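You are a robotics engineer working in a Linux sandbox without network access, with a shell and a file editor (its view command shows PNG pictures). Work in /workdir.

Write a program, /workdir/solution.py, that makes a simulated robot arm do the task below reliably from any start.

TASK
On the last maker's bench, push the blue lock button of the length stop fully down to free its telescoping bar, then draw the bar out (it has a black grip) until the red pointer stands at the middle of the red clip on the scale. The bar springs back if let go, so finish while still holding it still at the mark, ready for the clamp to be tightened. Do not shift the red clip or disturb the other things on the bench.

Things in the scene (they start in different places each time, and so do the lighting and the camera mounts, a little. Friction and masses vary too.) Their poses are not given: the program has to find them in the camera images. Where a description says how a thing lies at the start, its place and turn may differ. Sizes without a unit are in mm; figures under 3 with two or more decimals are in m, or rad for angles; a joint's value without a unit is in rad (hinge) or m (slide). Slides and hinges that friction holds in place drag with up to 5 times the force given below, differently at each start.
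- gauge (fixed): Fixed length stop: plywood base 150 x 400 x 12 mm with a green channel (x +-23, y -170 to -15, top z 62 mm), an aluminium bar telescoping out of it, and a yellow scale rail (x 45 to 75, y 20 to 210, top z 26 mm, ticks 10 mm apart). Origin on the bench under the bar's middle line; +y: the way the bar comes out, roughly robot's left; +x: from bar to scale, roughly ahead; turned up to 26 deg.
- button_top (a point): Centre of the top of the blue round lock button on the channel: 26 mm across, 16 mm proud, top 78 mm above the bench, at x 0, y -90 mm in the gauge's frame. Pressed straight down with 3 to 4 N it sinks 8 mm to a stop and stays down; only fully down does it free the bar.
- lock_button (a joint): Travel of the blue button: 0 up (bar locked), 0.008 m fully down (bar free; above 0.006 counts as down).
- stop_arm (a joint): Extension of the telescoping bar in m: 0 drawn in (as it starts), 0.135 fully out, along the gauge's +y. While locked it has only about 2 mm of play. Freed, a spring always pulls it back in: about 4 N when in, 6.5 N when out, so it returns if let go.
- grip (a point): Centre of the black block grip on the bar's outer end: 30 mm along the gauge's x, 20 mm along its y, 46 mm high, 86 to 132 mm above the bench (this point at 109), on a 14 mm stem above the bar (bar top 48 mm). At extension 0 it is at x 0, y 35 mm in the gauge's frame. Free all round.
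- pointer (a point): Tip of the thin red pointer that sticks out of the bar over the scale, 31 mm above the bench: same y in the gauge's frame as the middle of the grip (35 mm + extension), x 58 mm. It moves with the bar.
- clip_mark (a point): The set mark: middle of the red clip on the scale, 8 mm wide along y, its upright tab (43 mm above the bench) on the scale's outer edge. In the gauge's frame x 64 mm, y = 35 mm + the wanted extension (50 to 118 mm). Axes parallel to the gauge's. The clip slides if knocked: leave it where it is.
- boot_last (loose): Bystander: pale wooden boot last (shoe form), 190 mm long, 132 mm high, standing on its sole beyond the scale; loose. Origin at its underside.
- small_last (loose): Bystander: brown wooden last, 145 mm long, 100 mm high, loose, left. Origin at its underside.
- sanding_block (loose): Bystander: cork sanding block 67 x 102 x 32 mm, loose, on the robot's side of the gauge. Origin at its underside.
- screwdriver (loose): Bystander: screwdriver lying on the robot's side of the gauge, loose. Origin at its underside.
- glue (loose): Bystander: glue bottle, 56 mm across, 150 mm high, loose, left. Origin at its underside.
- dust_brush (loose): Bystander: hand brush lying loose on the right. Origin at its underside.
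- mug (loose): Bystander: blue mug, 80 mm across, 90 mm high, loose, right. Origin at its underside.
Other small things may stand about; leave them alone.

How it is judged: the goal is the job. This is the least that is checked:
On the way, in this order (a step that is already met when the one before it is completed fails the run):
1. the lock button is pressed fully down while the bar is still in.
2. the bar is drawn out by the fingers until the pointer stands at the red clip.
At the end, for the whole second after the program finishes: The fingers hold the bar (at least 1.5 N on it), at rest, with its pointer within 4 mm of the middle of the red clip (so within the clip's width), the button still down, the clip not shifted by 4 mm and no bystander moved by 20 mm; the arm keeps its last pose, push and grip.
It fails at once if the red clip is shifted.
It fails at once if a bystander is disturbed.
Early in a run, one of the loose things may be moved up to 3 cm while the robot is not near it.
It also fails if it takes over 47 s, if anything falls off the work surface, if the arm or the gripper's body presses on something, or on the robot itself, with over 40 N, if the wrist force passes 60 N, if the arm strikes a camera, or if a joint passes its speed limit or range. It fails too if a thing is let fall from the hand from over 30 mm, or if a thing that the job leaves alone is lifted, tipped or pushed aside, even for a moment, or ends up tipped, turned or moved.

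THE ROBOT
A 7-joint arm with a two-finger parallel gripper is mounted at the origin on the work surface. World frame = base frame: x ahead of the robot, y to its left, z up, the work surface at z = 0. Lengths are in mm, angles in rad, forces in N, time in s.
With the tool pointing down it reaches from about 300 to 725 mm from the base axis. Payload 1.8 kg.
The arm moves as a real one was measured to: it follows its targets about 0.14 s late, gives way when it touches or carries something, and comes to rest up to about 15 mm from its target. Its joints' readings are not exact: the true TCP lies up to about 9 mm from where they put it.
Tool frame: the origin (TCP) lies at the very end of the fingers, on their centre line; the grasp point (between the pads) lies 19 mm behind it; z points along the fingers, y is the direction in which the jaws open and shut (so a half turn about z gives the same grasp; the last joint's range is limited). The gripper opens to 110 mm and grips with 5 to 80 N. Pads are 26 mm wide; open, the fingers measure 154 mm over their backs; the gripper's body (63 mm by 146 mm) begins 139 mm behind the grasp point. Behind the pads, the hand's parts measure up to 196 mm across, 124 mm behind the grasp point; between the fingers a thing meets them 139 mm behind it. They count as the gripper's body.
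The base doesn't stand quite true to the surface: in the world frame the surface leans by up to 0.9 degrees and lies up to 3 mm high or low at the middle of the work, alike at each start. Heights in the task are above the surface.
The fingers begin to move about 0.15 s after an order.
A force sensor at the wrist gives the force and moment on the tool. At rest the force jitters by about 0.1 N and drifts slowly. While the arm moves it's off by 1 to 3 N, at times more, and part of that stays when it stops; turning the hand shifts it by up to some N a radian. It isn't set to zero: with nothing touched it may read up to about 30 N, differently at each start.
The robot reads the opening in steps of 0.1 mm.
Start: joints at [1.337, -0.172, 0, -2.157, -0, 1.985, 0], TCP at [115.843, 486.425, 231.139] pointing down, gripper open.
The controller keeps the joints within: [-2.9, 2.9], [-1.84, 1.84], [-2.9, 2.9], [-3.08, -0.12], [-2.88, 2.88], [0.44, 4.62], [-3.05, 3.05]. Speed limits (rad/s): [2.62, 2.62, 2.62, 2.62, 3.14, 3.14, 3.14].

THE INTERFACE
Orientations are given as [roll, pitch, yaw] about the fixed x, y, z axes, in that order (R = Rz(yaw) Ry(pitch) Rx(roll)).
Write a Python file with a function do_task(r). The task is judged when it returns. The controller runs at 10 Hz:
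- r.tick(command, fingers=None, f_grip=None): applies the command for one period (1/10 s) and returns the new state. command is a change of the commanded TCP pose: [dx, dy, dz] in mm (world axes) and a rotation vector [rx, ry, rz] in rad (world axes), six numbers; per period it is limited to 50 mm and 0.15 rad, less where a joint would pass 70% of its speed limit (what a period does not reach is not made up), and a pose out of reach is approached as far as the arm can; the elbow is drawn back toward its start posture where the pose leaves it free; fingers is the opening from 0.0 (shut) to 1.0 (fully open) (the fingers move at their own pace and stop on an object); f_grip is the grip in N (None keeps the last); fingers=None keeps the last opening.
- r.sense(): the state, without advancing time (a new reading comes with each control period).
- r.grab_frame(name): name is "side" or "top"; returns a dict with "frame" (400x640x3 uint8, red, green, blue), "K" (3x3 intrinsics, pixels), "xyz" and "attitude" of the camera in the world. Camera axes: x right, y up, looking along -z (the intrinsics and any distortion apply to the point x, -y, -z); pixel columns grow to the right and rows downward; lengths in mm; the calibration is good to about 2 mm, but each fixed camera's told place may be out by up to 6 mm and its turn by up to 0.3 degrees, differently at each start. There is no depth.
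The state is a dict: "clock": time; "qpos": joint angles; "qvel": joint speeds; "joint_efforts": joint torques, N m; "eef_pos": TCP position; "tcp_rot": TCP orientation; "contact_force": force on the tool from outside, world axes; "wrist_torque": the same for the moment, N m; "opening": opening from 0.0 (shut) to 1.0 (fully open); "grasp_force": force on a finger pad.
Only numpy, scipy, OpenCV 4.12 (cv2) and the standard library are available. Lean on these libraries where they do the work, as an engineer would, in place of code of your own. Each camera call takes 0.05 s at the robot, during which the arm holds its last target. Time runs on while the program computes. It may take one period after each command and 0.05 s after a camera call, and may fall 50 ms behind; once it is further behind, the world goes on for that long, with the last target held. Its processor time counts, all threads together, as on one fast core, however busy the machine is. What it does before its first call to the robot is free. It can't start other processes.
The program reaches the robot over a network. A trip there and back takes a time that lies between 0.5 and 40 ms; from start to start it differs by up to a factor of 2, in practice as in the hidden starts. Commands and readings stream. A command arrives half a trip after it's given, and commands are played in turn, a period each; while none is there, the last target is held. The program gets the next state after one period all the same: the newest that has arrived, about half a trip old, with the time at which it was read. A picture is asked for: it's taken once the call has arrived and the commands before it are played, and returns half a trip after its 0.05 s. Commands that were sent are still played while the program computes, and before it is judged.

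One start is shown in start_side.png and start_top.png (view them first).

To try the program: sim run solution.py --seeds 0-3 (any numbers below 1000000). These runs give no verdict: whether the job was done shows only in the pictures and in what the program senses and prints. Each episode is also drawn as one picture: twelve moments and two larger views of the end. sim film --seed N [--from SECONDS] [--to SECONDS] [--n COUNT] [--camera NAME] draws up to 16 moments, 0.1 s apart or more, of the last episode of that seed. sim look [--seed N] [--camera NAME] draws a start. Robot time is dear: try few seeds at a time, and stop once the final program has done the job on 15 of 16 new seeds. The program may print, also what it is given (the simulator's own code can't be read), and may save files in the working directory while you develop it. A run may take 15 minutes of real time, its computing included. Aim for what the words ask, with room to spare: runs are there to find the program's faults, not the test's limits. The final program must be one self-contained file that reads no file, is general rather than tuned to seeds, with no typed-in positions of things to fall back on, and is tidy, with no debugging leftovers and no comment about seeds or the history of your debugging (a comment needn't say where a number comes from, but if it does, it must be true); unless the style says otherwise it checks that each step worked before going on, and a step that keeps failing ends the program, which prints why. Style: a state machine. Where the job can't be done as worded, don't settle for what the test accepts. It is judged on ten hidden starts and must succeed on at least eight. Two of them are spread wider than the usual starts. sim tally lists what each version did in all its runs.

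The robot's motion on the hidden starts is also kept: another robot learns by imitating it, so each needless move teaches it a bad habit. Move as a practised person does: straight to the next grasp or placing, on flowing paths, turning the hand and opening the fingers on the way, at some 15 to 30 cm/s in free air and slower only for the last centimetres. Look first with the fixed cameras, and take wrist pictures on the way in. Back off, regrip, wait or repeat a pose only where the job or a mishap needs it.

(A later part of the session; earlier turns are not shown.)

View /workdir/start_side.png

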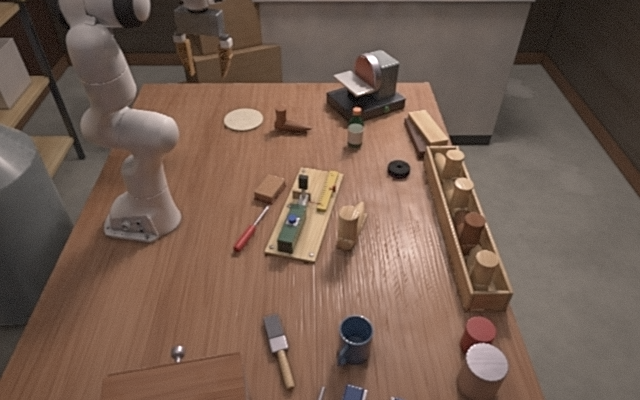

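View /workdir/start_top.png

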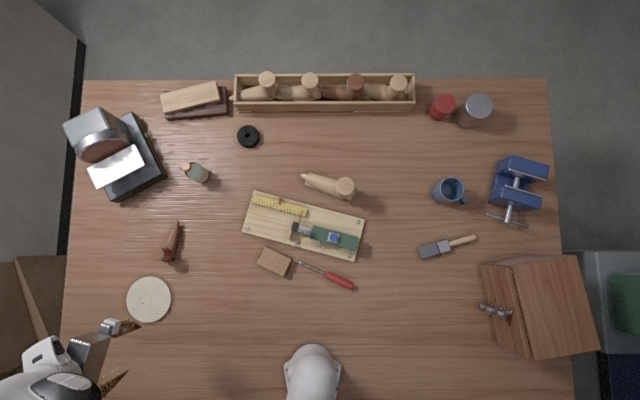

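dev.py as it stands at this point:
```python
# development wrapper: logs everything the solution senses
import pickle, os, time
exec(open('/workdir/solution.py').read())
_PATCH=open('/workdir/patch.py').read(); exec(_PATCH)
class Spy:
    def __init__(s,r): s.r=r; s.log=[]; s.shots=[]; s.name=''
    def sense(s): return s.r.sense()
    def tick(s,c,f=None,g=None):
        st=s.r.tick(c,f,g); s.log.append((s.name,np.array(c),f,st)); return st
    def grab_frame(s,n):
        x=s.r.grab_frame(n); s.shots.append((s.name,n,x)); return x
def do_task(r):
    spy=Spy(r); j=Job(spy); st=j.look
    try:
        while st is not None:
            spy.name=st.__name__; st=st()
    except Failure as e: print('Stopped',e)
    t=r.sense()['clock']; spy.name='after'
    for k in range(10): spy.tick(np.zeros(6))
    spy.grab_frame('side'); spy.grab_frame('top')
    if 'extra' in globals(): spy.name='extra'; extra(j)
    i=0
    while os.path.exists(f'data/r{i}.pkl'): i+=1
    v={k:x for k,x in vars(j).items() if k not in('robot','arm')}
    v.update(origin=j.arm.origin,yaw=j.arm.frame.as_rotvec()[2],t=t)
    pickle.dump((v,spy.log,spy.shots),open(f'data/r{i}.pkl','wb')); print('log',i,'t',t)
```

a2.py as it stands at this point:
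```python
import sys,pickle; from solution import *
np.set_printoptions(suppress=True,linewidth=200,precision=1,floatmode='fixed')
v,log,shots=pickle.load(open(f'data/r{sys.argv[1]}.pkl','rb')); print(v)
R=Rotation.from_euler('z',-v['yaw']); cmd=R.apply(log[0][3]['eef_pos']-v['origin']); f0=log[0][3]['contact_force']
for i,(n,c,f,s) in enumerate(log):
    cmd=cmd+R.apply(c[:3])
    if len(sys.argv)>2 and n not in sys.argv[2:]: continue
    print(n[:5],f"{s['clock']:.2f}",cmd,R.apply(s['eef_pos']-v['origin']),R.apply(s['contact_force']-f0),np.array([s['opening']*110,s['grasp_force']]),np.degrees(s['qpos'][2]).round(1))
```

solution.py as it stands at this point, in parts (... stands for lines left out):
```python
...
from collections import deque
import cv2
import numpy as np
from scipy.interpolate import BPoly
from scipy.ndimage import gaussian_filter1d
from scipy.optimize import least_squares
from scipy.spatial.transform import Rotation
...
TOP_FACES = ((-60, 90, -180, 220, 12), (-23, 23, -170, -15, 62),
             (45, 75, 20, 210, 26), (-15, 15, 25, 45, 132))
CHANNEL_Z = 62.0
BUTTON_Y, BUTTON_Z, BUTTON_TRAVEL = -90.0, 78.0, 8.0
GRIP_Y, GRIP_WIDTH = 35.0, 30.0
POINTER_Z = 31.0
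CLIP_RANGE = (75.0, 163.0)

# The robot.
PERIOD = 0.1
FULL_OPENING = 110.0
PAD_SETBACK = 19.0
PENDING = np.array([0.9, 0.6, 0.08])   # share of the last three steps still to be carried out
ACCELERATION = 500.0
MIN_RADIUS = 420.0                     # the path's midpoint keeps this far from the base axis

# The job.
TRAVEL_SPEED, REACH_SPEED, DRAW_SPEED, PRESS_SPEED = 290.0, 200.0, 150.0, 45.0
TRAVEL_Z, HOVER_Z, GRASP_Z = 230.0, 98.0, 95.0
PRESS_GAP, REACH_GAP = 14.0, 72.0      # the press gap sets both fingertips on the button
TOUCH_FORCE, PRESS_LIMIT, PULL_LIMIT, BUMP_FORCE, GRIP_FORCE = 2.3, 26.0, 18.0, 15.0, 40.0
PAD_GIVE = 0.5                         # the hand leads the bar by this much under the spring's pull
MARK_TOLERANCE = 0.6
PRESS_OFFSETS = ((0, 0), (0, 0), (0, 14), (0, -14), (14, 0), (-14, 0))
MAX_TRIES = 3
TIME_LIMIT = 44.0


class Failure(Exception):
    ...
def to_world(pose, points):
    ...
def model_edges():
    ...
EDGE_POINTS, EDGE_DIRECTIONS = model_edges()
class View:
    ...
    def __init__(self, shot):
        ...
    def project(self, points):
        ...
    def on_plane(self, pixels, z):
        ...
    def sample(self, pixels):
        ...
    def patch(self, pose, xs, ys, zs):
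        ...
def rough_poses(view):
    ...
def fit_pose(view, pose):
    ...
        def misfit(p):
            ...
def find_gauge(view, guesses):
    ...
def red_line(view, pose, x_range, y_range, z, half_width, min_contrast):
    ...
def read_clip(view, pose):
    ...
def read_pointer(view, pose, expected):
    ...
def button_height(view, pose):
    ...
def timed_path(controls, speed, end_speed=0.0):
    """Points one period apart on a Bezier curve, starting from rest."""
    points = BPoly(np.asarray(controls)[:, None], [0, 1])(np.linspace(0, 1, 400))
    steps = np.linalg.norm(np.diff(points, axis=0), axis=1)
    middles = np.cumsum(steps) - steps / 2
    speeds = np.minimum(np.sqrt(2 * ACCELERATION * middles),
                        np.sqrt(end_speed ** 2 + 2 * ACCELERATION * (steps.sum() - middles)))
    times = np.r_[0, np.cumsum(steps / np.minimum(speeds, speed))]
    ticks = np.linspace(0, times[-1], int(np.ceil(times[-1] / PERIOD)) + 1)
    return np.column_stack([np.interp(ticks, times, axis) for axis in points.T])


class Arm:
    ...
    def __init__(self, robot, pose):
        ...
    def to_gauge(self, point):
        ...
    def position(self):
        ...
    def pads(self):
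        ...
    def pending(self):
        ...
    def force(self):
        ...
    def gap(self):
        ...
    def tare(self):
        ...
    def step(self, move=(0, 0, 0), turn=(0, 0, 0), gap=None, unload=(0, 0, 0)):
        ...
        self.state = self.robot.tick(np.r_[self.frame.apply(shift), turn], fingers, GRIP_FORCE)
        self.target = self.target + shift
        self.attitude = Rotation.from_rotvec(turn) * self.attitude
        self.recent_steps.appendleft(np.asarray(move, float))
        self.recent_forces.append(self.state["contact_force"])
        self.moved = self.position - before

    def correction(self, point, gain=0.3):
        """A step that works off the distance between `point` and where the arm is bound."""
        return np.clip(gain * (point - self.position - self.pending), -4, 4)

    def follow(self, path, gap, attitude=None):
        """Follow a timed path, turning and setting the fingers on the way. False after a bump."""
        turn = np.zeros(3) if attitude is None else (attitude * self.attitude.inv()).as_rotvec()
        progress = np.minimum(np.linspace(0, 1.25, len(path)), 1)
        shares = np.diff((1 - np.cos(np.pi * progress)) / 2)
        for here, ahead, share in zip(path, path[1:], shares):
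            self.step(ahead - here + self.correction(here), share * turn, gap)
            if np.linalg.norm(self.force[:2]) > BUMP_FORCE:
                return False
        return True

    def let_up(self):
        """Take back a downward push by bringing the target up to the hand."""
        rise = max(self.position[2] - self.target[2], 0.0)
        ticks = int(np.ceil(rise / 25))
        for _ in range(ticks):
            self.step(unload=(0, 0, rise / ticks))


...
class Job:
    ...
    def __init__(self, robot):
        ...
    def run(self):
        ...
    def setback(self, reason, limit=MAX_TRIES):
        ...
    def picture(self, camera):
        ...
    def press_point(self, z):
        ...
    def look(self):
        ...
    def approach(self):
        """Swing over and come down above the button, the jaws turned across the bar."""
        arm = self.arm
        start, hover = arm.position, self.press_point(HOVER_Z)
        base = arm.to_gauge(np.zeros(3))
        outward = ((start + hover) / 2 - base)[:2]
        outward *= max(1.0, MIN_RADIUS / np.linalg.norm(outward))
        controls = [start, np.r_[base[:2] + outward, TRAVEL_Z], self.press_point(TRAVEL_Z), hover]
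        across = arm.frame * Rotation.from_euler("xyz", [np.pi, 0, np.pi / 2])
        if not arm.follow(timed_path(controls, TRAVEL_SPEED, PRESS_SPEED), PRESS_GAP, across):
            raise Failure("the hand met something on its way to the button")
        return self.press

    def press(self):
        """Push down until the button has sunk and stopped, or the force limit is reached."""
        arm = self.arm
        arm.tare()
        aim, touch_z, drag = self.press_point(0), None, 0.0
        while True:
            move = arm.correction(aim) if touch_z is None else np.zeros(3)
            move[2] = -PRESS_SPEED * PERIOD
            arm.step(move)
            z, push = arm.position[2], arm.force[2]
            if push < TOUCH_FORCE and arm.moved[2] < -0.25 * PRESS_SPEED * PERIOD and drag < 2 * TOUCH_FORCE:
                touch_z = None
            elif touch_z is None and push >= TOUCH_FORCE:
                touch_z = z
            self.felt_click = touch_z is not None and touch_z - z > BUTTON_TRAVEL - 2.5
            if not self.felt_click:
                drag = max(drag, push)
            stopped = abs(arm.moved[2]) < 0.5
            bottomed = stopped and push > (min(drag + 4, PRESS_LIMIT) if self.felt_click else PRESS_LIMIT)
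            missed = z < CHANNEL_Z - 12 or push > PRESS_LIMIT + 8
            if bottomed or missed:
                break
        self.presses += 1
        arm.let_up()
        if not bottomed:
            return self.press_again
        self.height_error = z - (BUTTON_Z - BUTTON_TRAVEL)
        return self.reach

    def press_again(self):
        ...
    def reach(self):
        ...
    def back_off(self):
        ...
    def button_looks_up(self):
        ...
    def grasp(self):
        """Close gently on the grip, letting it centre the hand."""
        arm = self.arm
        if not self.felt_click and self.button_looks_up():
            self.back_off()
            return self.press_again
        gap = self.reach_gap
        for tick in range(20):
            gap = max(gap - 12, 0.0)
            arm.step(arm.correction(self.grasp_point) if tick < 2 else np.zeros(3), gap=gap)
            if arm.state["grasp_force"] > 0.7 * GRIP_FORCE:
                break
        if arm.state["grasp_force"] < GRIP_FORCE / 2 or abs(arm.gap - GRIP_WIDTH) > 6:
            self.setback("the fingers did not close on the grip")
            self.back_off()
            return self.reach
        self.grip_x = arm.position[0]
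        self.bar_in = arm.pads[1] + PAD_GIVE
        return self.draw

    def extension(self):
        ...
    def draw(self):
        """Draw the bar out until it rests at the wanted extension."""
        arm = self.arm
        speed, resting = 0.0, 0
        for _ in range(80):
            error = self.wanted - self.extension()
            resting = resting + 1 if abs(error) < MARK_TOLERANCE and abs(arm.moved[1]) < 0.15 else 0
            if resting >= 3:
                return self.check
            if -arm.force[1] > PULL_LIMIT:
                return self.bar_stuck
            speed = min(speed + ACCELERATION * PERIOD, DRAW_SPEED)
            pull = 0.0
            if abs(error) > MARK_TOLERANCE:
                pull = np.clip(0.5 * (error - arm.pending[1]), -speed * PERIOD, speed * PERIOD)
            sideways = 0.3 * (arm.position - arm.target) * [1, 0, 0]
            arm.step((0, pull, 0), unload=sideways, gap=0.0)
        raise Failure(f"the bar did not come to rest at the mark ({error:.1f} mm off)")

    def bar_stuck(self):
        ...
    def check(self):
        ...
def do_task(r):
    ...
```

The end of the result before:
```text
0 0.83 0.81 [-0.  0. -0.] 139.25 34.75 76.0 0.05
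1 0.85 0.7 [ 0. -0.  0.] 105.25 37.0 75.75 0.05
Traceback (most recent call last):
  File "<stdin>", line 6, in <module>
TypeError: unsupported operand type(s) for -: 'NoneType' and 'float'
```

```bash
cd /workdir; python3 - <<'E'
from solution import *; import pickle,time
for i in range(14):
    d=pickle.load(open(f'data/g{i}.pkl','rb')); t=View(d['top'][0]); s=View(d['side'][0]); t0=time.time()
    a,q=fit_pose(t,rough_poses(t)[0]); b,q2=fit_pose(s,a); t0=time.time()-t0
    a2=find_gauge(t,rough_poses(s))
    print(i,round(q,2),round(q2,2),a2 is not None,read_clip(t,a),read_pointer(s,b,35),button_height(s,b),round(t0,2), 'wrong-pose score',round(fit_pose(t,a+[70,60,.3])[1],2))
e=pickle.load(open('data/e1.pkl','rb'))
print([(n,button_height(View(x['side']),e['b'])) for n,x in e['shots'].items()])
E
sim run dev.py --seeds 1; python3 a2.py 0
```

```text
0 0.83 0.81 True 139.25 34.75 76.0 0.05 wrong-pose score 0.23
1 0.85 0.7 True 105.25 37.0 75.75 0.06 wrong-pose score 0.19
2 0.76 0.77 False 125.25 37.5 71.75 0.05 wrong-pose score 0.19
3 0.87 0.84 True 90.75 34.25 74.5 0.05 wrong-pose score 0.15
4 0.76 0.78 True 126.5 36.5 76.25 0.05 wrong-pose score 0.21
5 0.88 0.81 True 88.0 37.0 75.5 0.05 wrong-pose score 0.22
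6 0.85 0.78 True 151.75 36.0 76.5 0.05 wrong-pose score 0.21
7 0.85 0.75 True 104.0 37.0 77.5 0.05 wrong-pose score 0.23
8 0.82 0.7 True 145.5 37.5 76.0 0.05 wrong-pose score 0.2
9 0.79 0.67 False 132.75 36.5 73.75 0.05 wrong-pose score 0.15
10 0.78 0.83 True 119.75 35.5 76.5 0.05 wrong-pose score 0.22
11 0.91 0.76 True 96.0 None 78.5 0.05 wrong-pose score 0.24
12 0.84 0.72 True 109.75 37.25 77.25 0.05 wrong-pose score 0.18
13 0.77 0.78 False 89.75 35.75 None 0.05 wrong-pose score 0.19
[('above', np.float64(76.0)), ('pressed', np.float64(61.75)), ('up', np.float64(68.25)), ('at', np.float64(68.5)), ('grip', np.float64(68.5)), ('80', np.float64(68.75)), ('125', np.float64(68.5)), ('end', np.float64(68.5))]
seed 1: ran (11.76 s)
  peaks (forces smoothed over 0.04 s; joint_speed as a share of its limit): {'wrist_N': 16.38, 'joint_speed': 0.34}
  printed:
    Holding the bar 70.2 mm out; pointer seen -0.5 mm from the clip.
    log 0 t 9.2583
seed 1 drawn, picture: /workdir/pics/film_16_1.png
1 run
{'setbacks': {}, 'presses': 1, 'grip_x': np.float64(7.199362861869332), 'reach_gap': 72.0, 'wanted': np.float64(70.25), 'side_pose': array([520.0, -72.1,   0.4]), 'button_up': np.float64(75.75), 'pointer_zero': np.float64(37.25), 'felt_click': np.True_, 'height_error': np.float64(1.090254331486335), 'grasp_point': array([ 0.0, 35.0, 96.1]), 'bar_in': np.float64(44.00327036765887), 'origin': array([518.6, -62.0,   0.0]), 'yaw': np.float64(0.4019743066740909), 't': 9.2583}
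appro 0.26 [-154.1  657.8  231.1] [-155.4  662.0  231.1] [0.0 0.0 0.0] [110.0   0.0] -0.1
appro 0.36 [-151.3  649.1  231.1] [-154.9  661.5  231.0] [-0.1  0.1  0.3] [109.5   0.0] -0.2
appro 0.46 [-147.0  635.2  231.0] [-153.1  659.1  230.1] [-0.8  0.5  0.5] [81.1  0.0] -0.5
appro 0.56 [-141.3  615.6  231.3] [-149.5  653.1  227.9] [0.7 1.5 1.1] [40.9  0.0] -1.2
appro 0.66 [-134.4  590.2  232.0] [-143.7  641.3  225.7] [-0.1  1.3 -1.0] [17.4  0.0] -2.2
appro 0.76 [-126.7  560.1  233.2] [-135.0  622.2  224.9] [ 0.4  2.2 -2.1] [14.4  0.0] -3.5
appro 0.86 [-119.8  529.3  234.4] [-124.7  595.6  225.9] [-0.6  1.5 -1.6] [14.1  0.0] -5.2
appro 0.96 [-113.8  499.3  235.0] [-114.8  564.0  228.2] [ 1.9 -0.5 -1.1] [14.0  0.0] -7.1
appro 1.06 [-108.4  470.4  235.0] [-106.8  530.7  230.9] [-1.4 -0.2  1.4] [14.0  0.0] -9.1
appro 1.16 [-103.1  442.6  234.3] [-100.9  498.5  232.9] [-1.5 -0.7 -1.8] [14.0  0.0] -11.0
appro 1.26 [-97.5 415.5 233.0] [-96.3 468.4 233.6] [ 0.8  0.7 -0.0] [14.0  0.0] -12.9
appro 1.36 [-91.5 388.7 231.6] [-92.2 440.1 233.0] [ 1.2 -0.6  1.0] [14.0  0.0] -14.7
appro 1.46 [-85.0 361.6 230.3] [-87.6 412.8 231.4] [ 1.9  1.1 -1.1] [14.0  0.0] -16.5
appro 1.56 [-78.5 334.3 229.0] [-82.2 385.8 229.5] [-0.3  0.6  0.2] [14.0  0.0] -18.3
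appro 1.66 [-72.0 306.7 227.9] [-76.3 358.5 227.7] [ 0.4  2.4 -1.0] [14.0  0.0] -20.3
appro 1.76 [-65.6 278.9 226.7] [-70.2 330.8 226.1] [-0.9  0.4  0.1] [14.0  0.0] -22.2
appro 1.86 [-59.5 251.1 225.3] [-65.6 302.6 224.0] [0.9 1.1 3.8] [14.0  0.0] -24.2
appro 1.96 [-53.2 223.3 223.9] [-62.9 274.8 220.9] [ 0.8  0.2 -0.7] [14.0  0.0] -26.1
appro 2.06 [-46.3 195.4 222.6] [-59.9 248.1 219.0] [-0.5  1.1 -0.0] [14.0  0.0] -28.1
appro 2.16 [-39.1 167.0 220.8] [-56.1 222.5 219.1] [ 2.1  0.7 -1.0] [14.0  0.0] -30.1
appro 2.26 [-32.0 138.0 217.8] [-51.2 197.0 219.9] [2.5 0.6 0.3] [14.0  0.0] -32.1
appro 2.36 [-25.1 108.5 213.5] [-44.8 170.1 219.8] [0.2 0.7 1.3] [14.0  0.0] -34.2
appro 2.46 [-18.9  78.9 208.1] [-37.9 140.4 217.5] [0.5 0.2 0.5] [14.0  0.0] -36.4
appro 2.56 [-13.4  50.0 201.7] [-31.5 109.5 213.3] [ 1.2  1.3 -1.3] [14.0  0.0] -38.6
appro 2.66 [ -8.4  22.0 194.4] [-25.6  80.8 207.6] [1.2 0.1 2.6] [14.0  0.0] -40.7
appro 2.76 [ -4.0  -5.8 185.9] [-20.1  53.5 201.0] [-0.6  0.0  2.8] [14.0  0.0] -42.6
appro 2.86 [ -0.2 -33.2 175.5] [-15.0  26.9 193.9] [ 1.8  0.3 -0.7] [14.0  0.0] -44.2
appro 2.96 [  3.1 -59.6 162.1] [-10.3   0.7 185.9] [-1.5  0.2  0.4] [14.0  0.0] -45.3
appro 3.06 [  5.5 -82.0 145.6] [ -5.8 -25.3 176.4] [-0.5 -1.0 -0.6] [14.0  0.0] -45.9
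appro 3.16 [  6.6 -96.8 127.8] [ -2.2 -51.1 164.1] [ 1.3 -1.6  0.9] [14.0  0.0] -45.8
appro 3.26 [   6.9 -103.9  110.9] [ -0.3 -74.3 148.4] [ 1.7 -0.6 -0.1] [14.0  0.0] -45.0
appro 3.36 [   6.8 -105.0   97.9] [  0.2 -90.9 129.5] [-1.3 -0.7 -0.1] [14.0  0.0] -43.4
appro 3.46 [   6.7 -103.1   90.6] [ -0.4 -99.7 110.0] [ 0.5 -1.0  0.3] [14.0  0.0] -41.5
press 3.56 [   6.8 -100.3   86.1] [  -1.0 -102.0   94.1] [-0.3 -0.4 -1.8] [14.0  0.0] -39.5
press 3.66 [  7.1 -97.8  81.6] [   0.0 -100.8   84.7] [ 0.3 -0.0 -1.7] [14.0  0.0] -37.8
press 3.76 [  7.0 -95.8  77.1] [  2.8 -98.3  80.6] [ 1.2  0.0 -0.8] [14.0  0.0] -36.2
press 3.86 [  6.2 -94.4  72.6] [  5.0 -97.0  78.9] [-1.2 -0.2  3.0] [14.0  1.6] -34.9
press 3.96 [  6.2 -94.4  68.1] [  5.2 -97.0  77.0] [-1.7 -0.1  2.8] [14.0  1.6] -33.7
press 4.06 [  6.2 -94.4  63.6] [  5.3 -96.9  74.2] [-0.9 -0.6  3.7] [14.0  1.6] -32.4
press 4.16 [  6.2 -94.4  59.1] [  5.4 -96.9  71.0] [-3.5  0.5 12.8] [14.0  6.8] -31.2
press 4.26 [  6.2 -94.4  54.6] [  5.6 -97.1  71.1] [-4.6  0.7 12.0] [14.0  5.6] -30.1
press 4.36 [  6.2 -94.4  71.1] [  5.5 -97.1  70.8] [-4.3  1.2 15.7] [14.0  7.9] -29.1
reach 4.46 [  6.1 -94.1  74.9] [  5.5 -97.2  71.8] [-2.3  0.2  4.6] [14.0  2.0] -28.1
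reach 4.56 [  5.9 -90.9  81.6] [  5.3 -97.0  71.9] [-1.0 -0.8  3.8] [14.5  1.9] -27.1
reach 4.66 [  5.1 -80.6  89.1] [  6.6 -95.7  72.7] [ 0.5 -1.1 -0.4] [43.0  0.0] -26.2
reach 4.76 [  3.6 -63.3  95.1] [  9.7 -92.0  75.0] [ 0.8 -1.8 -0.3] [68.0  0.0] -25.1
reach 4.86 [  1.1 -42.6  99.5] [ 12.4 -83.0  79.4] [ 1.5 -0.6  0.0] [71.5  0.0] -24.0
reach 4.96 [ -1.9 -20.9 102.7] [ 13.6 -67.6  84.7] [-0.8 -1.5  0.1] [71.9  0.0] -22.5
reach 5.06 [ -4.9   1.1 104.5] [ 12.8 -47.7  90.1] [-0.6  0.2  0.4] [71.9  0.0] -20.8
reach 5.16 [ -7.6  20.8 105.1] [  9.9 -24.9  94.5] [-0.1 -1.7  0.7] [72.1  0.0] -19.0
reach 5.26 [ -9.3  34.7 105.0] [ 5.9 -1.3 97.7] [ 1.0  1.6 -2.2] [72.1  0.0] -17.3
reach 5.36 [-10.1  42.5 104.4] [ 1.5 20.0 99.5] [-0.1 -0.3  0.3] [72.1  0.0] -15.8
reach 5.46 [-10.0  44.1 103.5] [ -1.8  35.4 100.1] [0.5 1.1 0.1] [72.1  0.0] -14.6
grasp 5.56 [ -9.3  41.9 102.7] [-4.0 43.8 99.8] [1.4 0.5 0.6] [72.1  0.0] -13.9
grasp 5.66 [ -8.3  39.3 102.0] [-4.9 46.2 99.0] [0.3 0.6 0.2] [71.5  0.0] -13.7
grasp 5.76 [ -8.3  39.3 102.0] [-5.1 45.2 98.6] [ 0.6  0.5 -0.1] [61.0  0.0] -13.7
grasp 5.86 [ -8.3  39.3 102.0] [-3.0 43.9 99.2] [ 4.0  0.2 -2.9] [49.2  1.8] -13.5
grasp 5.96 [ -8.3  39.3 102.0] [ 2.9 44.0 99.7] [ 5.1 -1.1 -3.1] [37.3  2.9] -13.0
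grasp 6.06 [ -8.3  39.3 102.0] [  7.2  43.5 100.1] [ 4.8 -0.5 -0.3] [27.5 40.0] -12.5
draw 6.16 [ -3.6  44.3 102.0] [  7.2  43.4 100.2] [5.9 1.4 0.1] [27.5 40.0] -12.1
draw 6.26 [ -0.4  54.3 102.0] [  7.3  43.6 100.2] [ 4.0 -2.5 -0.5] [27.5 40.0] -11.7
draw 6.36 [  1.9  69.3 102.0] [  7.4  44.0 100.2] [ 1.3 -5.2  0.1] [27.5 39.9] -11.2
draw 6.46 [  3.6  84.3 102.0] [  7.5  47.9 100.1] [-2.3 -6.4  3.0] [27.5 39.9] -10.4
draw 6.56 [  4.8  99.3 102.0] [  7.4  57.2 100.1] [-4.5 -5.7  4.9] [27.5 40.0] -9.4
draw 6.66 [  5.6 114.3 102.0] [  7.3  69.9 100.1] [-6.2 -6.9  4.3] [27.6 40.0] -8.0
draw 6.76 [  6.1 124.6 102.0] [  7.2  84.1 100.2] [-4.8 -6.4  4.5] [27.6 40.1] -6.5
draw 6.86 [  6.4 130.0 102.0] [  7.1  97.7 100.4] [-4.0 -4.6  3.0] [27.6 40.1] -5.1
draw 6.96 [  6.6 132.1 102.0] [  7.0 108.2 100.5] [-4.8 -4.0  2.8] [27.6 40.1] -4.2
draw 7.06 [  6.8 132.1 102.0] [  7.0 114.3 100.6] [-3.4 -5.3  1.8] [27.6 40.2] -3.7
draw 7.16 [  6.8 132.1 102.0] [  7.0 116.2 100.6] [-3.5 -5.1  2.2] [27.6 40.2] -3.5
draw 7.26 [  6.9 131.1 102.0] [  7.0 116.3 100.6] [-3.6 -5.5  2.5] [27.6 40.2] -3.5
draw 7.36 [  6.9 130.5 102.0] [  7.0 116.3 100.6] [-3.7 -5.5  2.7] [27.6 40.2] -3.5
draw 7.46 [  6.9 130.1 102.0] [  7.0 116.3 100.6] [-3.5 -5.7  2.7] [27.6 40.2] -3.5
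draw 7.56 [  7.0 129.4 102.0] [  7.0 116.3 100.6] [-3.6 -5.6  2.5] [27.6 40.2] -3.5
draw 7.66 [  7.0 128.8 102.0] [  7.0 116.3 100.6] [-3.9 -5.3  2.7] [27.6 40.2] -3.5
draw 7.76 [  7.0 128.3 102.0] [  7.0 116.3 100.6] [-3.6 -5.6  2.4] [27.6 40.2] -3.5
draw 7.86 [  7.0 127.7 102.0] [  7.0 116.3 100.6] [-3.5 -5.7  2.5] [27.6 40.2] -3.5
draw 7.96 [  7.0 127.1 102.0] [  7.0 116.3 100.6] [-3.7 -5.6  2.3] [27.6 40.2] -3.5
draw 8.06 [  7.0 126.6 102.0] [  7.0 116.2 100.6] [-3.7 -5.0  2.8] [27.6 40.2] -3.5
draw 8.16 [  7.0 126.0 102.0] [  7.0 116.2 100.6] [-3.2 -4.8  2.5] [27.6 40.2] -3.5
draw 8.26 [  7.0 125.4 102.0] [  7.0 116.2 100.6] [-3.4 -4.8  2.6] [27.6 40.2] -3.5
draw 8.36 [  7.0 124.9 102.0] [  7.0 116.0 100.6] [-3.1 -4.8  1.7] [27.6 40.2] -3.5
draw 8.46 [  7.0 124.4 102.0] [  7.0 115.6 100.6] [-2.6 -4.6  0.5] [27.6 40.2] -3.5
draw 8.56 [  7.0 124.1 102.0] [  7.0 115.3 100.6] [-2.6 -4.7  0.2] [27.6 40.1] -3.5
draw 8.66 [  7.0 123.8 102.0] [  7.0 115.0 100.6] [-2.5 -4.5  0.1] [27.6 40.1] -3.5
draw 8.76 [  7.0 123.7 102.0] [  7.0 114.7 100.6] [-2.1 -4.6  0.1] [27.6 40.1] -3.5
draw 8.86 [  7.0 123.7 102.0] [  7.0 114.5 100.6] [-2.3 -4.6 -0.0] [27.6 40.1] -3.5
draw 8.96 [  7.0 123.7 102.0] [  7.0 114.4 100.6] [-2.2 -4.4 -0.1] [27.6 40.1] -3.5
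draw 9.06 [  7.0 123.7 102.0] [  7.0 114.3 100.6] [-2.2 -4.5 -0.1] [27.6 40.1] -3.5
draw 9.16 [  7.0 123.7 102.0] [  7.0 114.3 100.6] [-2.1 -4.5  0.0] [27.6 40.1] -3.4
after 9.36 [  7.0 123.7 102.0] [  7.0 114.3 100.6] [-2.2 -4.5 -0.1] [27.6 40.1] -3.3
after 9.46 [  7.0 123.7 102.0] [  7.0 114.3 100.6] [-2.1 -4.6 -0.3] [27.6 40.1] -3.3
after 9.56 [  7.0 123.7 102.0] [  7.0 114.3 100.6] [-1.9 -4.6  0.1] [27.6 40.1] -3.2
after 9.66 [  7.0 123.7 102.0] [  7.0 114.3 100.6] [-2.4 -4.5  0.1] [27.6 40.1] -3.2
after 9.76 [  7.0 123.7 102.0] [  7.0 114.3 100.6] [-2.2 -4.5  0.0] [27.6 40.1] -3.1
after 9.86 [  7.0 123.7 102.0] [  7.0 114.2 100.6] [-2.1 -4.4  0.0] [27.6 40.1] -3.1
after 9.96 [  7.0 123.7 102.0] [  7.0 114.2 100.6] [-2.2 -4.5  0.2] [27.6 40.1] -3.0
after 10.06 [  7.0 123.7 102.0] [  7.0 114.2 100.6] [-2.1 -4.4 -0.1] [27.6 40.1] -3.0
after 10.16 [  7.0 123.7 102.0] [  7.0 114.2 100.6] [-2.1 -4.6 -0.1] [27.6 40.1] -2.9
after 10.26 [  7.0 123.7 102.0] [  7.0 114.2 100.6] [-1.9 -4.4 -0.2] [27.6 40.1] -2.9
```

```bash
cd /workdir; python3 - <<'E'
s=open('solution.py').read()
def rep(a,b):
    global s
    assert s.count(a)==1,a
    s=s.replace(a,b)
rep("ACCELERATION = 500.0","ACCELERATION, BRAKING = 500.0, 350.0")
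rep('''    speeds = np.minimum(np.sqrt(2 * ACCELERATION * middles),
                        np.sqrt(end_speed ** 2 + 2 * ACCELERATION * (steps.sum() - middles)))
''','''    speeds = np.minimum(np.sqrt(2 * ACCELERATION * middles),
                        np.sqrt(end_speed ** 2 + 2 * BRAKING * (steps.sum() - middles)))
    headings = np.diff(points, axis=0) / steps[:, None]
    curvature = np.linalg.norm(np.gradient(headings, middles, axis=0), axis=1)
    speeds = np.minimum(speeds, np.sqrt(BRAKING / (curvature + 1e-9)))
''')
rep("def correction(self, point, gain=0.3):","def correction(self, point, gain=0.35):")
rep('''            self.step(ahead - here + self.correction(here), share * turn, gap)
''','''            # At speed only errors across the path are corrected: making up lag would overshoot.
            move, correction = ahead - here, self.correction(here)
            correction -= move * (move @ correction) / max(move @ move, 6.0 ** 2)
            self.step(move + correction, share * turn, gap)
''')
rep('''target up to the hand."""
        rise = max(self.position[2] - self.target[2], 0.0)''','''target up just above the hand."""
        rise = max(self.position[2] + 6 - self.target[2], 0.0)''')
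rep('''        controls = [start, np.r_[base[:2] + outward, TRAVEL_Z], self.press_point(TRAVEL_Z), hover]
''','''        controls = [start, np.r_[base[:2] + outward, TRAVEL_Z], self.press_point(TRAVEL_Z),
                    self.press_point(TRAVEL_Z - 60), hover]
''')
rep('''            if push < TOUCH_FORCE and arm.moved[2] < -0.25 * PRESS_SPEED * PERIOD and drag < 2 * TOUCH_FORCE:
                touch_z = None
            elif touch_z is None and push >= TOUCH_FORCE:
''','''            if touch_z is None and (arm.state["grasp_force"] > PAD_TOUCH or push > TOUCH_FORCE):
''')
rep("TOUCH_FORCE, PRESS_LIMIT, PULL_LIMIT, BUMP_FORCE, GRIP_FORCE = 2.3, 26.0, 18.0, 15.0, 40.0",
"PAD_TOUCH, TOUCH_FORCE, BUMP_FORCE = 0.4, 5.0, 15.0\nPRESS_LIMIT, PULL_LIMIT, GRIP_FORCE = 26.0, 18.0, 40.0")
rep("MARK_TOLERANCE = 0.6","MARK_TOLERANCE = 1.0\nCREEP = 0.8                            # least step of the draw, so that the joints keep sliding")
rep('''            pull = 0.0
            if abs(error) > MARK_TOLERANCE:
                pull = np.clip(0.5 * (error - arm.pending[1]), -speed * PERIOD, speed * PERIOD)
            sideways = 0.3 * (arm.position - arm.target) * [1, 0, 0]
            arm.step((0, pull, 0), unload=sideways, gap=0.0)
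''','''            to_go = error - arm.pending[1]
            if resting or abs(to_go) < CREEP / 2 or to_go * error < 0:
                arm.step(gap=0.0)
            else:
                pull = np.sign(to_go) * np.clip(0.35 * abs(to_go), CREEP, speed * PERIOD)
                arm.step((0, pull, 0), unload=arm.force * [0.3, 0, 0.3], gap=0.0)
''')
rep('''        gap = self.reach_gap
        for tick''','''        arm.tare()
        gap = self.reach_gap
        for tick''')
rep("if tick < 2 else","if tick < 3 else")
open('solution.py','w').write(s)
E
sim run dev.py --seeds 2-3; python3 a2.py 1 | tail -n +26;python3 a2.py 2 | tail -n +26
```

```text
seed 2: ran (11.4 s)
  peaks (forces smoothed over 0.04 s; joint_speed as a share of its limit): {'wrist_N': 17.09, 'joint_speed': 0.22}
  printed:
    Holding the bar 90.2 mm out; pointer seen +0.5 mm from the clip.
    log 2 t 8.9333
seed 3: ran (11.8 s)
  peaks (forces smoothed over 0.04 s; joint_speed as a share of its limit): {'wrist_N': 20.09, 'joint_speed': 0.33}
  printed:
    Holding the bar 55.8 mm out; pointer seen +1.0 mm from the clip.
    log 1 t 9.325
seed 2 drawn, picture: /workdir/pics/film_18_2.png
seed 3 drawn, picture: /workdir/pics/film_18_3.png
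2 run
appro 2.64 [-69.2 101.9 214.9] [-99.4 151.6 221.7] [ 3.1  1.2 -2.3] [14.0  0.0] -37.4
appro 2.74 [-57.5  75.7 210.8] [-86.9 125.8 217.8] [1.3 0.4 0.6] [14.0  0.0] -39.4
appro 2.84 [-46.2  49.4 206.5] [-75.2 100.9 213.6] [ 1.3 -0.2  0.3] [14.0  0.0] -41.3
appro 2.94 [-35.4  23.0 201.5] [-63.9  76.0 209.4] [-0.5 -0.6 -1.4] [14.0  0.0] -43.0
appro 3.04 [-24.9  -3.2 195.2] [-53.0  51.1 205.4] [-0.8 -1.6 -0.6] [14.0  0.0] -44.6
appro 3.14 [-14.8 -29.0 186.9] [-42.4  26.0 201.2] [-1.0  0.3  0.3] [14.0  0.0] -45.7
appro 3.24 [ -6.7 -50.3 177.0] [-31.9   0.8 196.0] [ 1.0 -1.8 -0.1] [14.0  0.0] -46.3
appro 3.34 [ -1.2 -65.5 166.8] [-22.3 -24.1 188.8] [-0.1 -2.3 -0.4] [14.0  0.0] -46.3
appro 3.44 [  2.6 -76.5 156.4] [-14.8 -46.4 179.1] [-1.2 -0.7  0.7] [14.0  0.0] -45.6
appro 3.54 [  5.2 -84.6 145.1] [ -9.1 -63.2 167.2] [-0.3  0.4  0.1] [14.0  0.0] -44.2
appro 3.64 [  7.0 -89.8 131.3] [ -5.0 -74.5 154.1] [ 1.2 -1.4  0.7] [14.0  0.0] -42.5
appro 3.74 [  7.7 -92.1 118.3] [ -2.0 -82.0 140.2] [ 0.9 -0.6  1.1] [14.0  0.0] -40.6
appro 3.84 [  7.8 -93.0 108.6] [ -0.4 -86.8 126.3] [ 0.7 -0.6 -0.4] [14.0  0.0] -38.7
appro 3.94 [  7.7 -93.2 102.4] [  0.3 -89.8 114.0] [0.2 0.4 0.0] [14.0  0.0] -36.9
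press 4.04 [  7.6 -92.9  97.9] [  1.0 -91.4 104.8] [ 0.9 -1.0 -0.5] [14.0  0.0] -35.3
press 4.14 [  7.3 -92.5  93.4] [  2.1 -91.5  98.7] [ 0.8 -0.6 -1.1] [14.0  0.0] -33.8
press 4.24 [  6.6 -92.1  88.9] [  3.6 -90.8  94.9] [ 0.8 -0.2 -0.5] [14.0  0.0] -32.4
press 4.34 [  5.6 -92.1  84.4] [  5.1 -90.2  92.0] [ 0.2 -0.9 -0.4] [14.0  0.0] -31.2
press 4.44 [  4.3 -92.1  79.9] [  5.9 -89.5  88.7] [ 0.0 -0.2  0.4] [14.0  0.0] -29.9
press 4.54 [  2.9 -92.3  75.4] [  5.8 -89.0  84.6] [ 0.0  0.5 -0.1] [14.0  0.0] -28.7
press 4.64 [  1.6 -92.6  70.9] [  5.0 -88.4  79.8] [-0.1  0.5  0.1] [14.0  0.0] -27.6
press 4.74 [  0.6 -93.0  66.4] [  5.0 -88.5  77.4] [-1.2  1.1  8.4] [14.0  4.3] -26.6
press 4.84 [  0.6 -93.0  61.9] [  5.1 -88.6  76.2] [-1.8  1.7  8.1] [14.0  4.3] -25.7
press 4.94 [  0.6 -93.0  57.4] [  5.1 -88.6  74.7] [-2.1  1.3  8.4] [14.0  4.3] -24.7
press 5.04 [  0.6 -93.0  52.9] [  5.1 -88.5  72.3] [-1.3  1.0  8.5] [14.0  4.4] -23.7
press 5.14 [  0.6 -93.0  48.4] [  5.2 -88.6  69.9] [-4.2  2.3 19.1] [14.0 10.1] -22.7
press 5.24 [  0.6 -93.0  43.9] [  5.2 -88.6  70.0] [-3.7  1.8 17.5] [14.0  8.6] -21.8
press 5.34 [  0.6 -93.0  59.9] [  5.2 -88.7  70.0] [-4.2  2.5 16.9] [14.0  8.5] -21.0
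press 5.44 [  0.6 -93.0  76.0] [  5.3 -88.8  70.7] [-2.2  2.0  8.6] [14.0  4.3] -20.3
reach 5.54 [  0.6 -92.8  79.0] [  5.1 -89.0  71.5] [0.9 0.1 0.2] [14.0  0.2] -19.6
reach 5.64 [  0.4 -90.2  85.3] [  4.7 -89.4  71.5] [ 0.3 -0.3  0.3] [15.6  0.4] -19.0
reach 5.74 [  0.1 -84.1  90.9] [  4.6 -89.9  72.6] [ 0.2 -0.2 -0.3] [46.2  0.0] -18.4
reach 5.84 [ -0.6 -73.1  96.4] [  5.1 -88.1  76.0] [-0.5 -1.4 -0.8] [68.7  0.0] -17.7
reach 5.94 [ -1.8 -54.9 101.0] [  6.6 -82.5  81.8] [ 0.7 -0.5 -0.3] [71.6  0.0] -17.0
reach 6.04 [ -3.6 -35.2 103.4] [  8.9 -71.3  88.3] [-0.1 -2.4  1.1] [71.9  0.0] -15.9
reach 6.14 [ -5.9 -16.0 104.0] [ 10.0 -54.7  93.5] [ 0.4 -2.4  0.3] [71.9  0.0] -14.3
reach 6.24 [ -8.3   0.1 103.8] [  8.4 -34.5  96.6] [-0.9  0.5  0.5] [72.1  0.0] -12.9
reach 6.34 [-10.0  12.7 103.1] [  4.7 -13.7  97.9] [-0.3  0.5 -0.5] [72.1  0.0] -11.6
reach 6.44 [-10.6  21.9 102.3] [ 1.0  4.1 98.0] [ 0.4  0.3 -0.9] [72.1  0.0] -10.6
reach 6.54 [-10.3  27.9 101.6] [-1.8 17.3 97.5] [-0.3  0.6 -0.7] [72.1  0.0] -9.7
reach 6.64 [ -9.6  31.2 101.2] [-3.8 25.9 96.6] [0.4 1.2 0.1] [72.1  0.0] -9.0
grasp 6.74 [ -8.6  31.9 100.9] [-4.7 30.7 95.8] [ 0.5  0.4 -0.2] [72.1  0.0] -8.6
grasp 6.84 [ -7.4  32.3 100.8] [-4.6 33.0 95.2] [ 0.3 -0.1 -1.0] [70.4  0.0] -8.3
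grasp 6.94 [ -6.4  32.6 100.8] [-4.0 34.0 95.2] [ 0.1 -0.2 -0.4] [59.7  0.0] -8.2
grasp 7.04 [ -6.4  32.6 100.8] [-3.6 34.7 95.3] [ 0.2 -0.8 -0.2] [47.9  0.0] -8.1
grasp 7.14 [ -6.4  32.6 100.8] [ 0.6 35.0 96.1] [ 8.6 -1.4 -7.5] [35.9  5.1] -7.9
grasp 7.24 [ -6.4  32.6 100.8] [ 4.5 34.7 96.4] [ 2.7 -0.9  0.3] [27.8 40.0] -7.8
draw 7.34 [ -5.6  37.6 101.0] [ 4.5 34.8 96.4] [ 2.1 -1.5 -0.2] [27.8 40.0] -7.7
draw 7.44 [ -5.0  47.6 101.1] [ 4.5 34.9 96.3] [ 1.2 -3.3  0.9] [27.8 40.0] -7.5
draw 7.54 [ -4.6  62.6 101.5] [ 4.6 35.4 96.3] [-0.2 -6.1  1.1] [27.8 40.0] -7.2
draw 7.64 [ -4.7  75.1 102.0] [ 4.5 40.2 96.4] [-1.6 -6.7  1.5] [27.8 40.0] -6.6
draw 7.74 [ -5.2  85.4 102.6] [ 4.4 50.3 96.5] [-0.8 -6.7  0.3] [27.8 40.0] -5.6
draw 7.84 [ -5.5  93.3 102.8] [ 4.3 62.1 96.6] [-0.7 -7.2 -0.5] [27.8 40.0] -4.4
draw 7.94 [ -5.7  98.4 102.8] [ 4.2 72.8 96.8] [ 0.1 -5.1 -0.9] [27.8 40.0] -3.6
draw 8.04 [ -5.7 101.2 102.7] [ 4.1 80.8 96.8] [ 0.6 -5.4 -1.3] [27.8 40.0] -3.0
draw 8.14 [ -5.5 102.5 102.5] [ 4.1 85.6 96.9] [ 0.8 -5.6 -1.1] [27.8 40.0] -2.7
draw 8.24 [ -5.3 103.3 102.3] [ 4.1 87.7 96.9] [ 0.9 -5.6 -1.5] [27.8 40.0] -2.5
draw 8.34 [ -5.0 104.1 102.0] [ 4.1 88.3 96.9] [ 0.9 -6.0 -1.0] [27.8 40.0] -2.4
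draw 8.44 [ -4.8 104.9 101.9] [ 4.1 88.5 96.9] [ 0.8 -5.8 -0.7] [27.8 40.0] -2.4
draw 8.54 [ -4.5 105.7 101.8] [ 4.1 88.9 96.9] [ 0.4 -6.2 -0.5] [27.8 40.0] -2.4
draw 8.64 [ -4.5 106.5 101.8] [ 4.1 89.5 96.9] [-0.0 -5.8 -0.4] [27.8 40.0] -2.3
draw 8.74 [ -4.5 106.5 101.8] [ 4.1 90.3 96.9] [ 0.2 -5.7 -0.6] [27.8 40.0] -2.2
draw 8.84 [ -4.5 106.5 101.8] [ 4.1 91.0 96.9] [-0.1 -5.7 -0.6] [27.8 40.0] -2.1
draw 8.94 [ -4.5 106.5 101.8] [ 4.1 91.3 96.9] [ 0.3 -5.8 -0.5] [27.8 40.0] -2.1
draw 9.04 [ -4.4 105.7 101.8] [ 4.1 91.4 96.9] [ 0.2 -5.7 -0.4] [27.8 40.0] -2.1
draw 9.14 [ -4.4 105.7 101.8] [ 4.1 91.4 96.9] [ 0.1 -5.9 -0.6] [27.8 40.0] -2.1
draw 9.24 [ -4.4 105.7 101.8] [ 4.1 91.4 96.9] [ 0.2 -5.9 -0.6] [27.8 40.0] -2.1
after 9.43 [ -4.4 105.7 101.8] [ 4.1 91.4 96.9] [ 0.1 -5.7 -0.4] [27.8 40.0] -2.1
after 9.53 [ -4.4 105.7 101.8] [ 4.1 91.4 96.9] [ 0.2 -5.9 -0.6] [27.8 40.0] -2.1
after 9.62 [ -4.4 105.7 101.8] [ 4.1 91.4 96.9] [ 0.4 -5.6 -0.5] [27.8 40.0] -2.1
after 9.72 [ -4.4 105.7 101.8] [ 4.1 91.4 96.9] [ 0.2 -5.8 -0.4] [27.8 40.0] -2.1
after 9.82 [ -4.4 105.7 101.8] [ 4.1 91.4 96.9] [ 0.2 -5.8 -0.5] [27.8 40.0] -2.1
after 9.93 [ -4.4 105.7 101.8] [ 4.1 91.4 96.9] [ 0.3 -5.8 -0.4] [27.8 40.0] -2.1
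after 10.03 [ -4.4 105.7 101.8] [ 4.1 91.5 96.9] [ 0.0 -5.9 -0.3] [27.8 40.0] -2.1
after 10.12 [ -4.4 105.7 101.8] [ 4.1 91.5 96.9] [ 0.1 -5.8 -0.3] [27.8 40.0] -2.1
after 10.22 [ -4.4 105.7 101.8] [ 4.1 91.6 96.9] [ 0.2 -5.8 -0.1] [27.8 40.0] -2.1
after 10.32 [ -4.4 105.7 101.8] [ 4.1 91.6 96.9] [-0.2 -5.8 -0.3] [27.8 40.0] -2.1
appro 2.65 [-36.4 -52.6 187.8] [-79.9 -28.0 203.7] [ 0.1  0.6 -0.8] [14.0  0.0] -33.5
appro 2.75 [-21.6 -64.1 177.7] [-59.0 -43.2 195.2] [-0.1  0.9 -1.5] [14.0  0.0] -35.0
appro 2.85 [-10.9 -72.7 167.4] [-40.9 -56.9 185.2] [-0.4  0.0 -0.2] [14.0  0.0] -36.0
appro 2.95 [ -3.2 -79.1 156.5] [-26.7 -67.9 174.5] [ 0.7 -1.1  0.4] [14.0  0.0] -36.5
appro 3.05 [  2.2 -83.6 144.1] [-16.3 -75.8 163.4] [ 1.2 -1.3  0.4] [14.0  0.0] -36.6
appro 3.15 [  5.4 -86.6 129.6] [ -8.7 -81.4 151.5] [ 1.4 -0.3  0.9] [14.0  0.0] -36.5
appro 3.25 [  6.5 -87.9 117.0] [ -3.2 -85.4 139.2] [-0.2 -0.7 -0.1] [14.0  0.0] -36.1
appro 3.35 [  6.5 -88.4 107.7] [  1.1 -87.9 127.4] [ 1.4 -0.7  0.6] [14.0  0.0] -35.2
appro 3.45 [  5.8 -88.6 101.6] [  3.8 -89.2 116.4] [-0.1  0.5 -0.2] [14.0  0.0] -34.2
press 3.55 [  4.7 -88.7  97.1] [  4.5 -89.8 107.1] [ 0.8  0.6 -0.5] [14.0  0.0] -33.0
press 3.65 [  3.6 -88.7  92.6] [  4.1 -90.0 100.3] [ 0.6 -0.5 -0.5] [14.0  0.0] -31.8
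press 3.75 [  2.7 -88.6  88.1] [  3.2 -89.9  95.5] [-0.2  0.2  0.2] [14.0  0.0] -30.7
press 3.85 [  2.1 -88.7  83.6] [  2.3 -89.8  91.9] [-0.2  0.1  0.8] [14.0  0.0] -29.6
press 3.95 [  1.7 -88.7  79.1] [  1.4 -89.7  88.5] [0.4 0.5 0.3] [14.0  0.0] -28.6
press 4.05 [  1.5 -88.8  74.6] [  0.8 -89.7  84.7] [ 1.3 -0.1 -0.5] [14.0  0.0] -27.6
press 4.15 [  1.4 -88.8  70.1] [  0.3 -89.8  80.5] [-0.9 -0.2  2.8] [14.0  1.8] -26.6
press 4.25 [  1.4 -88.8  65.6] [  0.4 -89.7  77.5] [-0.6 -0.1  3.1] [14.0  1.5] -25.6
press 4.35 [  1.4 -88.8  61.1] [  0.4 -89.7  74.9] [-0.9 -0.4  3.0] [14.0  1.6] -24.7
press 4.45 [  1.4 -88.8  56.6] [  0.6 -89.6  71.8] [-3.2 -0.7 13.0] [14.0  7.3] -23.8
press 4.55 [  1.4 -88.8  52.1] [  0.6 -89.6  71.6] [-4.3 -1.4 15.4] [14.0  7.8] -23.0
press 4.65 [  1.4 -88.8  64.9] [  0.7 -89.6  71.6] [-4.2 -1.3 16.3] [14.0  8.2] -22.2
press 4.75 [  1.4 -88.8  77.6] [  0.7 -89.6  72.2] [-2.8 -1.3  8.0] [14.0  4.0] -21.5
reach 4.85 [  1.4 -88.6  80.7] [  0.7 -89.5  72.9] [-0.5 -0.4  1.4] [14.0  0.8] -20.8
reach 4.95 [  1.4 -86.1  87.0] [  1.0 -88.9  73.2] [-0.1 -0.2 -0.5] [17.0  0.1] -20.1
reach 5.05 [  1.2 -80.1  92.9] [  1.4 -86.8  74.6] [-0.5 -0.5 -0.9] [49.4  0.0] -19.4
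reach 5.15 [  0.9 -69.1  98.6] [  1.7 -82.4  78.2] [-0.1 -1.5 -1.1] [69.2  0.0] -18.5
reach 5.25 [  0.4 -50.8 103.4] [  1.8 -74.4  83.9] [ 0.8 -0.3 -0.2] [71.7  0.0] -17.5
reach 5.35 [ -0.0 -31.0 105.7] [  1.7 -60.9  90.5] [ 0.2 -0.4 -0.9] [71.9  0.0] -16.1
reach 5.45 [ -0.4 -11.6 106.2] [  1.0 -43.0  96.4] [ 0.3 -0.9 -0.4] [71.9  0.0] -14.2
reach 5.55 [ -0.5   4.6 105.5] [ -0.9 -23.8 101.6] [-0.9  0.2  0.2] [72.1  0.0] -12.2
reach 5.65 [ -0.1  17.4 103.8] [ -3.3  -6.0 105.3] [-0.7  0.9 -0.3] [72.1  0.0] -10.6
reach 5.75 [  1.0  26.6 101.5] [ -4.7   8.8 106.3] [0.6 0.5 0.3] [72.1  0.0] -9.4
reach 5.85 [ 2.2 32.4 99.2] [ -4.8  19.7 104.7] [-0.3 -0.2  0.4] [72.1  0.0] -8.5
reach 5.95 [ 3.2 35.1 97.6] [ -4.1  26.5 101.5] [-0.4  0.3 -0.5] [72.1  0.0] -7.8
grasp 6.05 [ 4.1 35.8 96.9] [-2.8 30.1 98.2] [-0.8  0.4  0.5] [72.1  0.0] -7.5
grasp 6.15 [ 4.5 36.6 97.0] [-1.3 31.8 95.7] [-0.1  0.7 -0.4] [68.9  0.0] -7.4
grasp 6.25 [ 4.6 37.2 97.5] [-0.0 32.7 94.6] [ 0.4 -0.4 -0.3] [58.1  0.0] -7.4
grasp 6.35 [ 4.6 37.2 97.5] [ 0.8 33.7 94.7] [-0.0  0.7 -0.1] [46.2  0.0] -7.3
grasp 6.45 [ 4.6 37.2 97.5] [ 1.2 34.8 95.3] [0.3 0.1 0.2] [34.2  0.0] -7.2
grasp 6.55 [ 4.6 37.2 97.5] [ 0.6 34.9 95.3] [-1.5  0.9 -0.2] [27.9 40.0] -7.2
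draw 6.65 [ 4.2 42.2 97.5] [ 0.5 35.0 95.3] [-0.3 -2.1  0.4] [27.9 40.0] -7.0
draw 6.75 [ 4.2 52.2 97.6] [ 0.5 35.2 95.3] [ 1.0 -4.6 -0.1] [27.8 40.0] -6.9
draw 6.85 [ 4.6 67.2 97.6] [ 0.4 36.9 95.3] [ 1.1 -6.1 -0.2] [27.8 40.0] -6.7
draw 6.95 [ 4.9 82.2 97.6] [ 0.4 43.8 95.4] [ 0.6 -6.3 -0.4] [27.8 40.0] -6.0
draw 7.05 [ 5.2 97.2 97.4] [ 0.3 55.5 95.6] [-0.4 -5.4 -0.3] [27.8 40.0] -4.9
draw 7.15 [  5.1 112.2  97.4] [ 0.1 69.6 95.8] [ 1.0 -5.8  0.9] [27.8 40.0] -3.8
draw 7.25 [  5.5 123.5  97.6] [-0.0 84.3 95.9] [-0.7 -6.6  1.1] [27.8 40.0] -3.0
draw 7.35 [  5.3 130.8  98.0] [-0.2 98.0 96.1] [-2.0 -5.9  0.6] [27.8 40.0] -2.4
draw 7.45 [  4.7 135.4  98.2] [ -0.3 108.8  96.2] [-0.7 -6.0  1.2] [27.9 40.0] -2.0
draw 7.55 [  4.6 138.0  98.5] [ -0.4 116.0  96.3] [-0.8 -5.6  1.4] [27.9 40.0] -1.7
draw 7.65 [  4.4 139.3  99.0] [ -0.4 119.9  96.4] [-1.5 -6.1  0.9] [27.9 40.0] -1.6
draw 7.75 [  4.0 140.2  99.2] [ -0.4 121.6  96.4] [-1.7 -6.0  0.1] [27.9 40.1] -1.5
draw 7.85 [  3.5 141.0  99.3] [ -0.5 122.1  96.4] [-1.7 -6.3  0.2] [27.9 40.1] -1.5
draw 7.95 [  3.0 141.8  99.4] [ -0.5 122.4  96.4] [-1.4 -6.3  0.2] [27.9 40.1] -1.4
draw 8.05 [  2.7 142.6  99.5] [ -0.5 122.8  96.4] [-1.0 -6.2  0.2] [27.9 40.0] -1.4
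draw 8.15 [  2.4 143.4  99.5] [ -0.5 123.3  96.4] [-0.5 -6.2  0.2] [27.9 40.0] -1.3
draw 8.25 [  2.3 144.2  99.6] [ -0.5 124.0  96.4] [-0.9 -6.1  0.1] [27.9 40.0] -1.3
draw 8.35 [  2.3 144.2  99.6] [ -0.5 124.7  96.5] [-0.7 -6.0  0.2] [27.9 40.0] -1.2
draw 8.45 [  2.3 144.2  99.6] [ -0.5 125.3  96.5] [-0.4 -6.3 -0.0] [27.9 40.0] -1.2
draw 8.55 [  2.3 144.2  99.6] [ -0.5 125.5  96.5] [-0.7 -6.1 -0.0] [27.9 40.0] -1.2
draw 8.65 [  2.3 144.2  99.6] [ -0.5 125.5  96.5] [-0.6 -6.1  0.0] [27.9 40.0] -1.2
draw 8.75 [  2.3 144.2  99.6] [ -0.5 125.5  96.5] [-0.8 -6.2 -0.0] [27.9 40.0] -1.2
draw 8.85 [  2.3 144.2  99.6] [ -0.5 125.5  96.5] [-0.6 -6.1 -0.1] [27.9 40.0] -1.2
after 9.03 [  2.3 144.2  99.6] [ -0.5 125.5  96.5] [-0.9 -6.2 -0.1] [27.9 40.0] -1.2
after 9.13 [  2.3 144.2  99.6] [ -0.5 125.5  96.5] [-0.6 -6.2 -0.1] [27.9 40.0] -1.2
after 9.23 [  2.3 144.2  99.6] [ -0.5 125.5  96.5] [-0.6 -6.3  0.1] [27.9 40.0] -1.2
after 9.33 [  2.3 144.2  99.6] [ -0.5 125.5  96.5] [-0.7 -6.3 -0.1] [27.9 40.0] -1.2
after 9.43 [  2.3 144.2  99.6] [ -0.5 125.6  96.5] [-0.6 -5.9  0.1] [27.9 40.0] -1.2
after 9.53 [  2.3 144.2  99.6] [ -0.5 125.6  96.5] [-0.5 -6.3  0.2] [27.9 40.0] -1.2
after 9.63 [  2.3 144.2  99.6] [ -0.5 125.6  96.5] [-0.6 -6.3  0.1] [27.9 40.0] -1.2
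after 9.73 [  2.3 144.2  99.6] [ -0.5 125.6  96.5] [-0.7 -6.5 -0.0] [27.9 40.0] -1.1
after 9.83 [  2.3 144.2  99.6] [ -0.5 125.6  96.5] [-0.5 -6.3  0.2] [27.9 40.0] -1.1
after 9.93 [  2.3 144.2  99.6] [ -0.5 125.7  96.5] [-0.5 -6.3 -0.1] [27.9 40.0] -1.1
```

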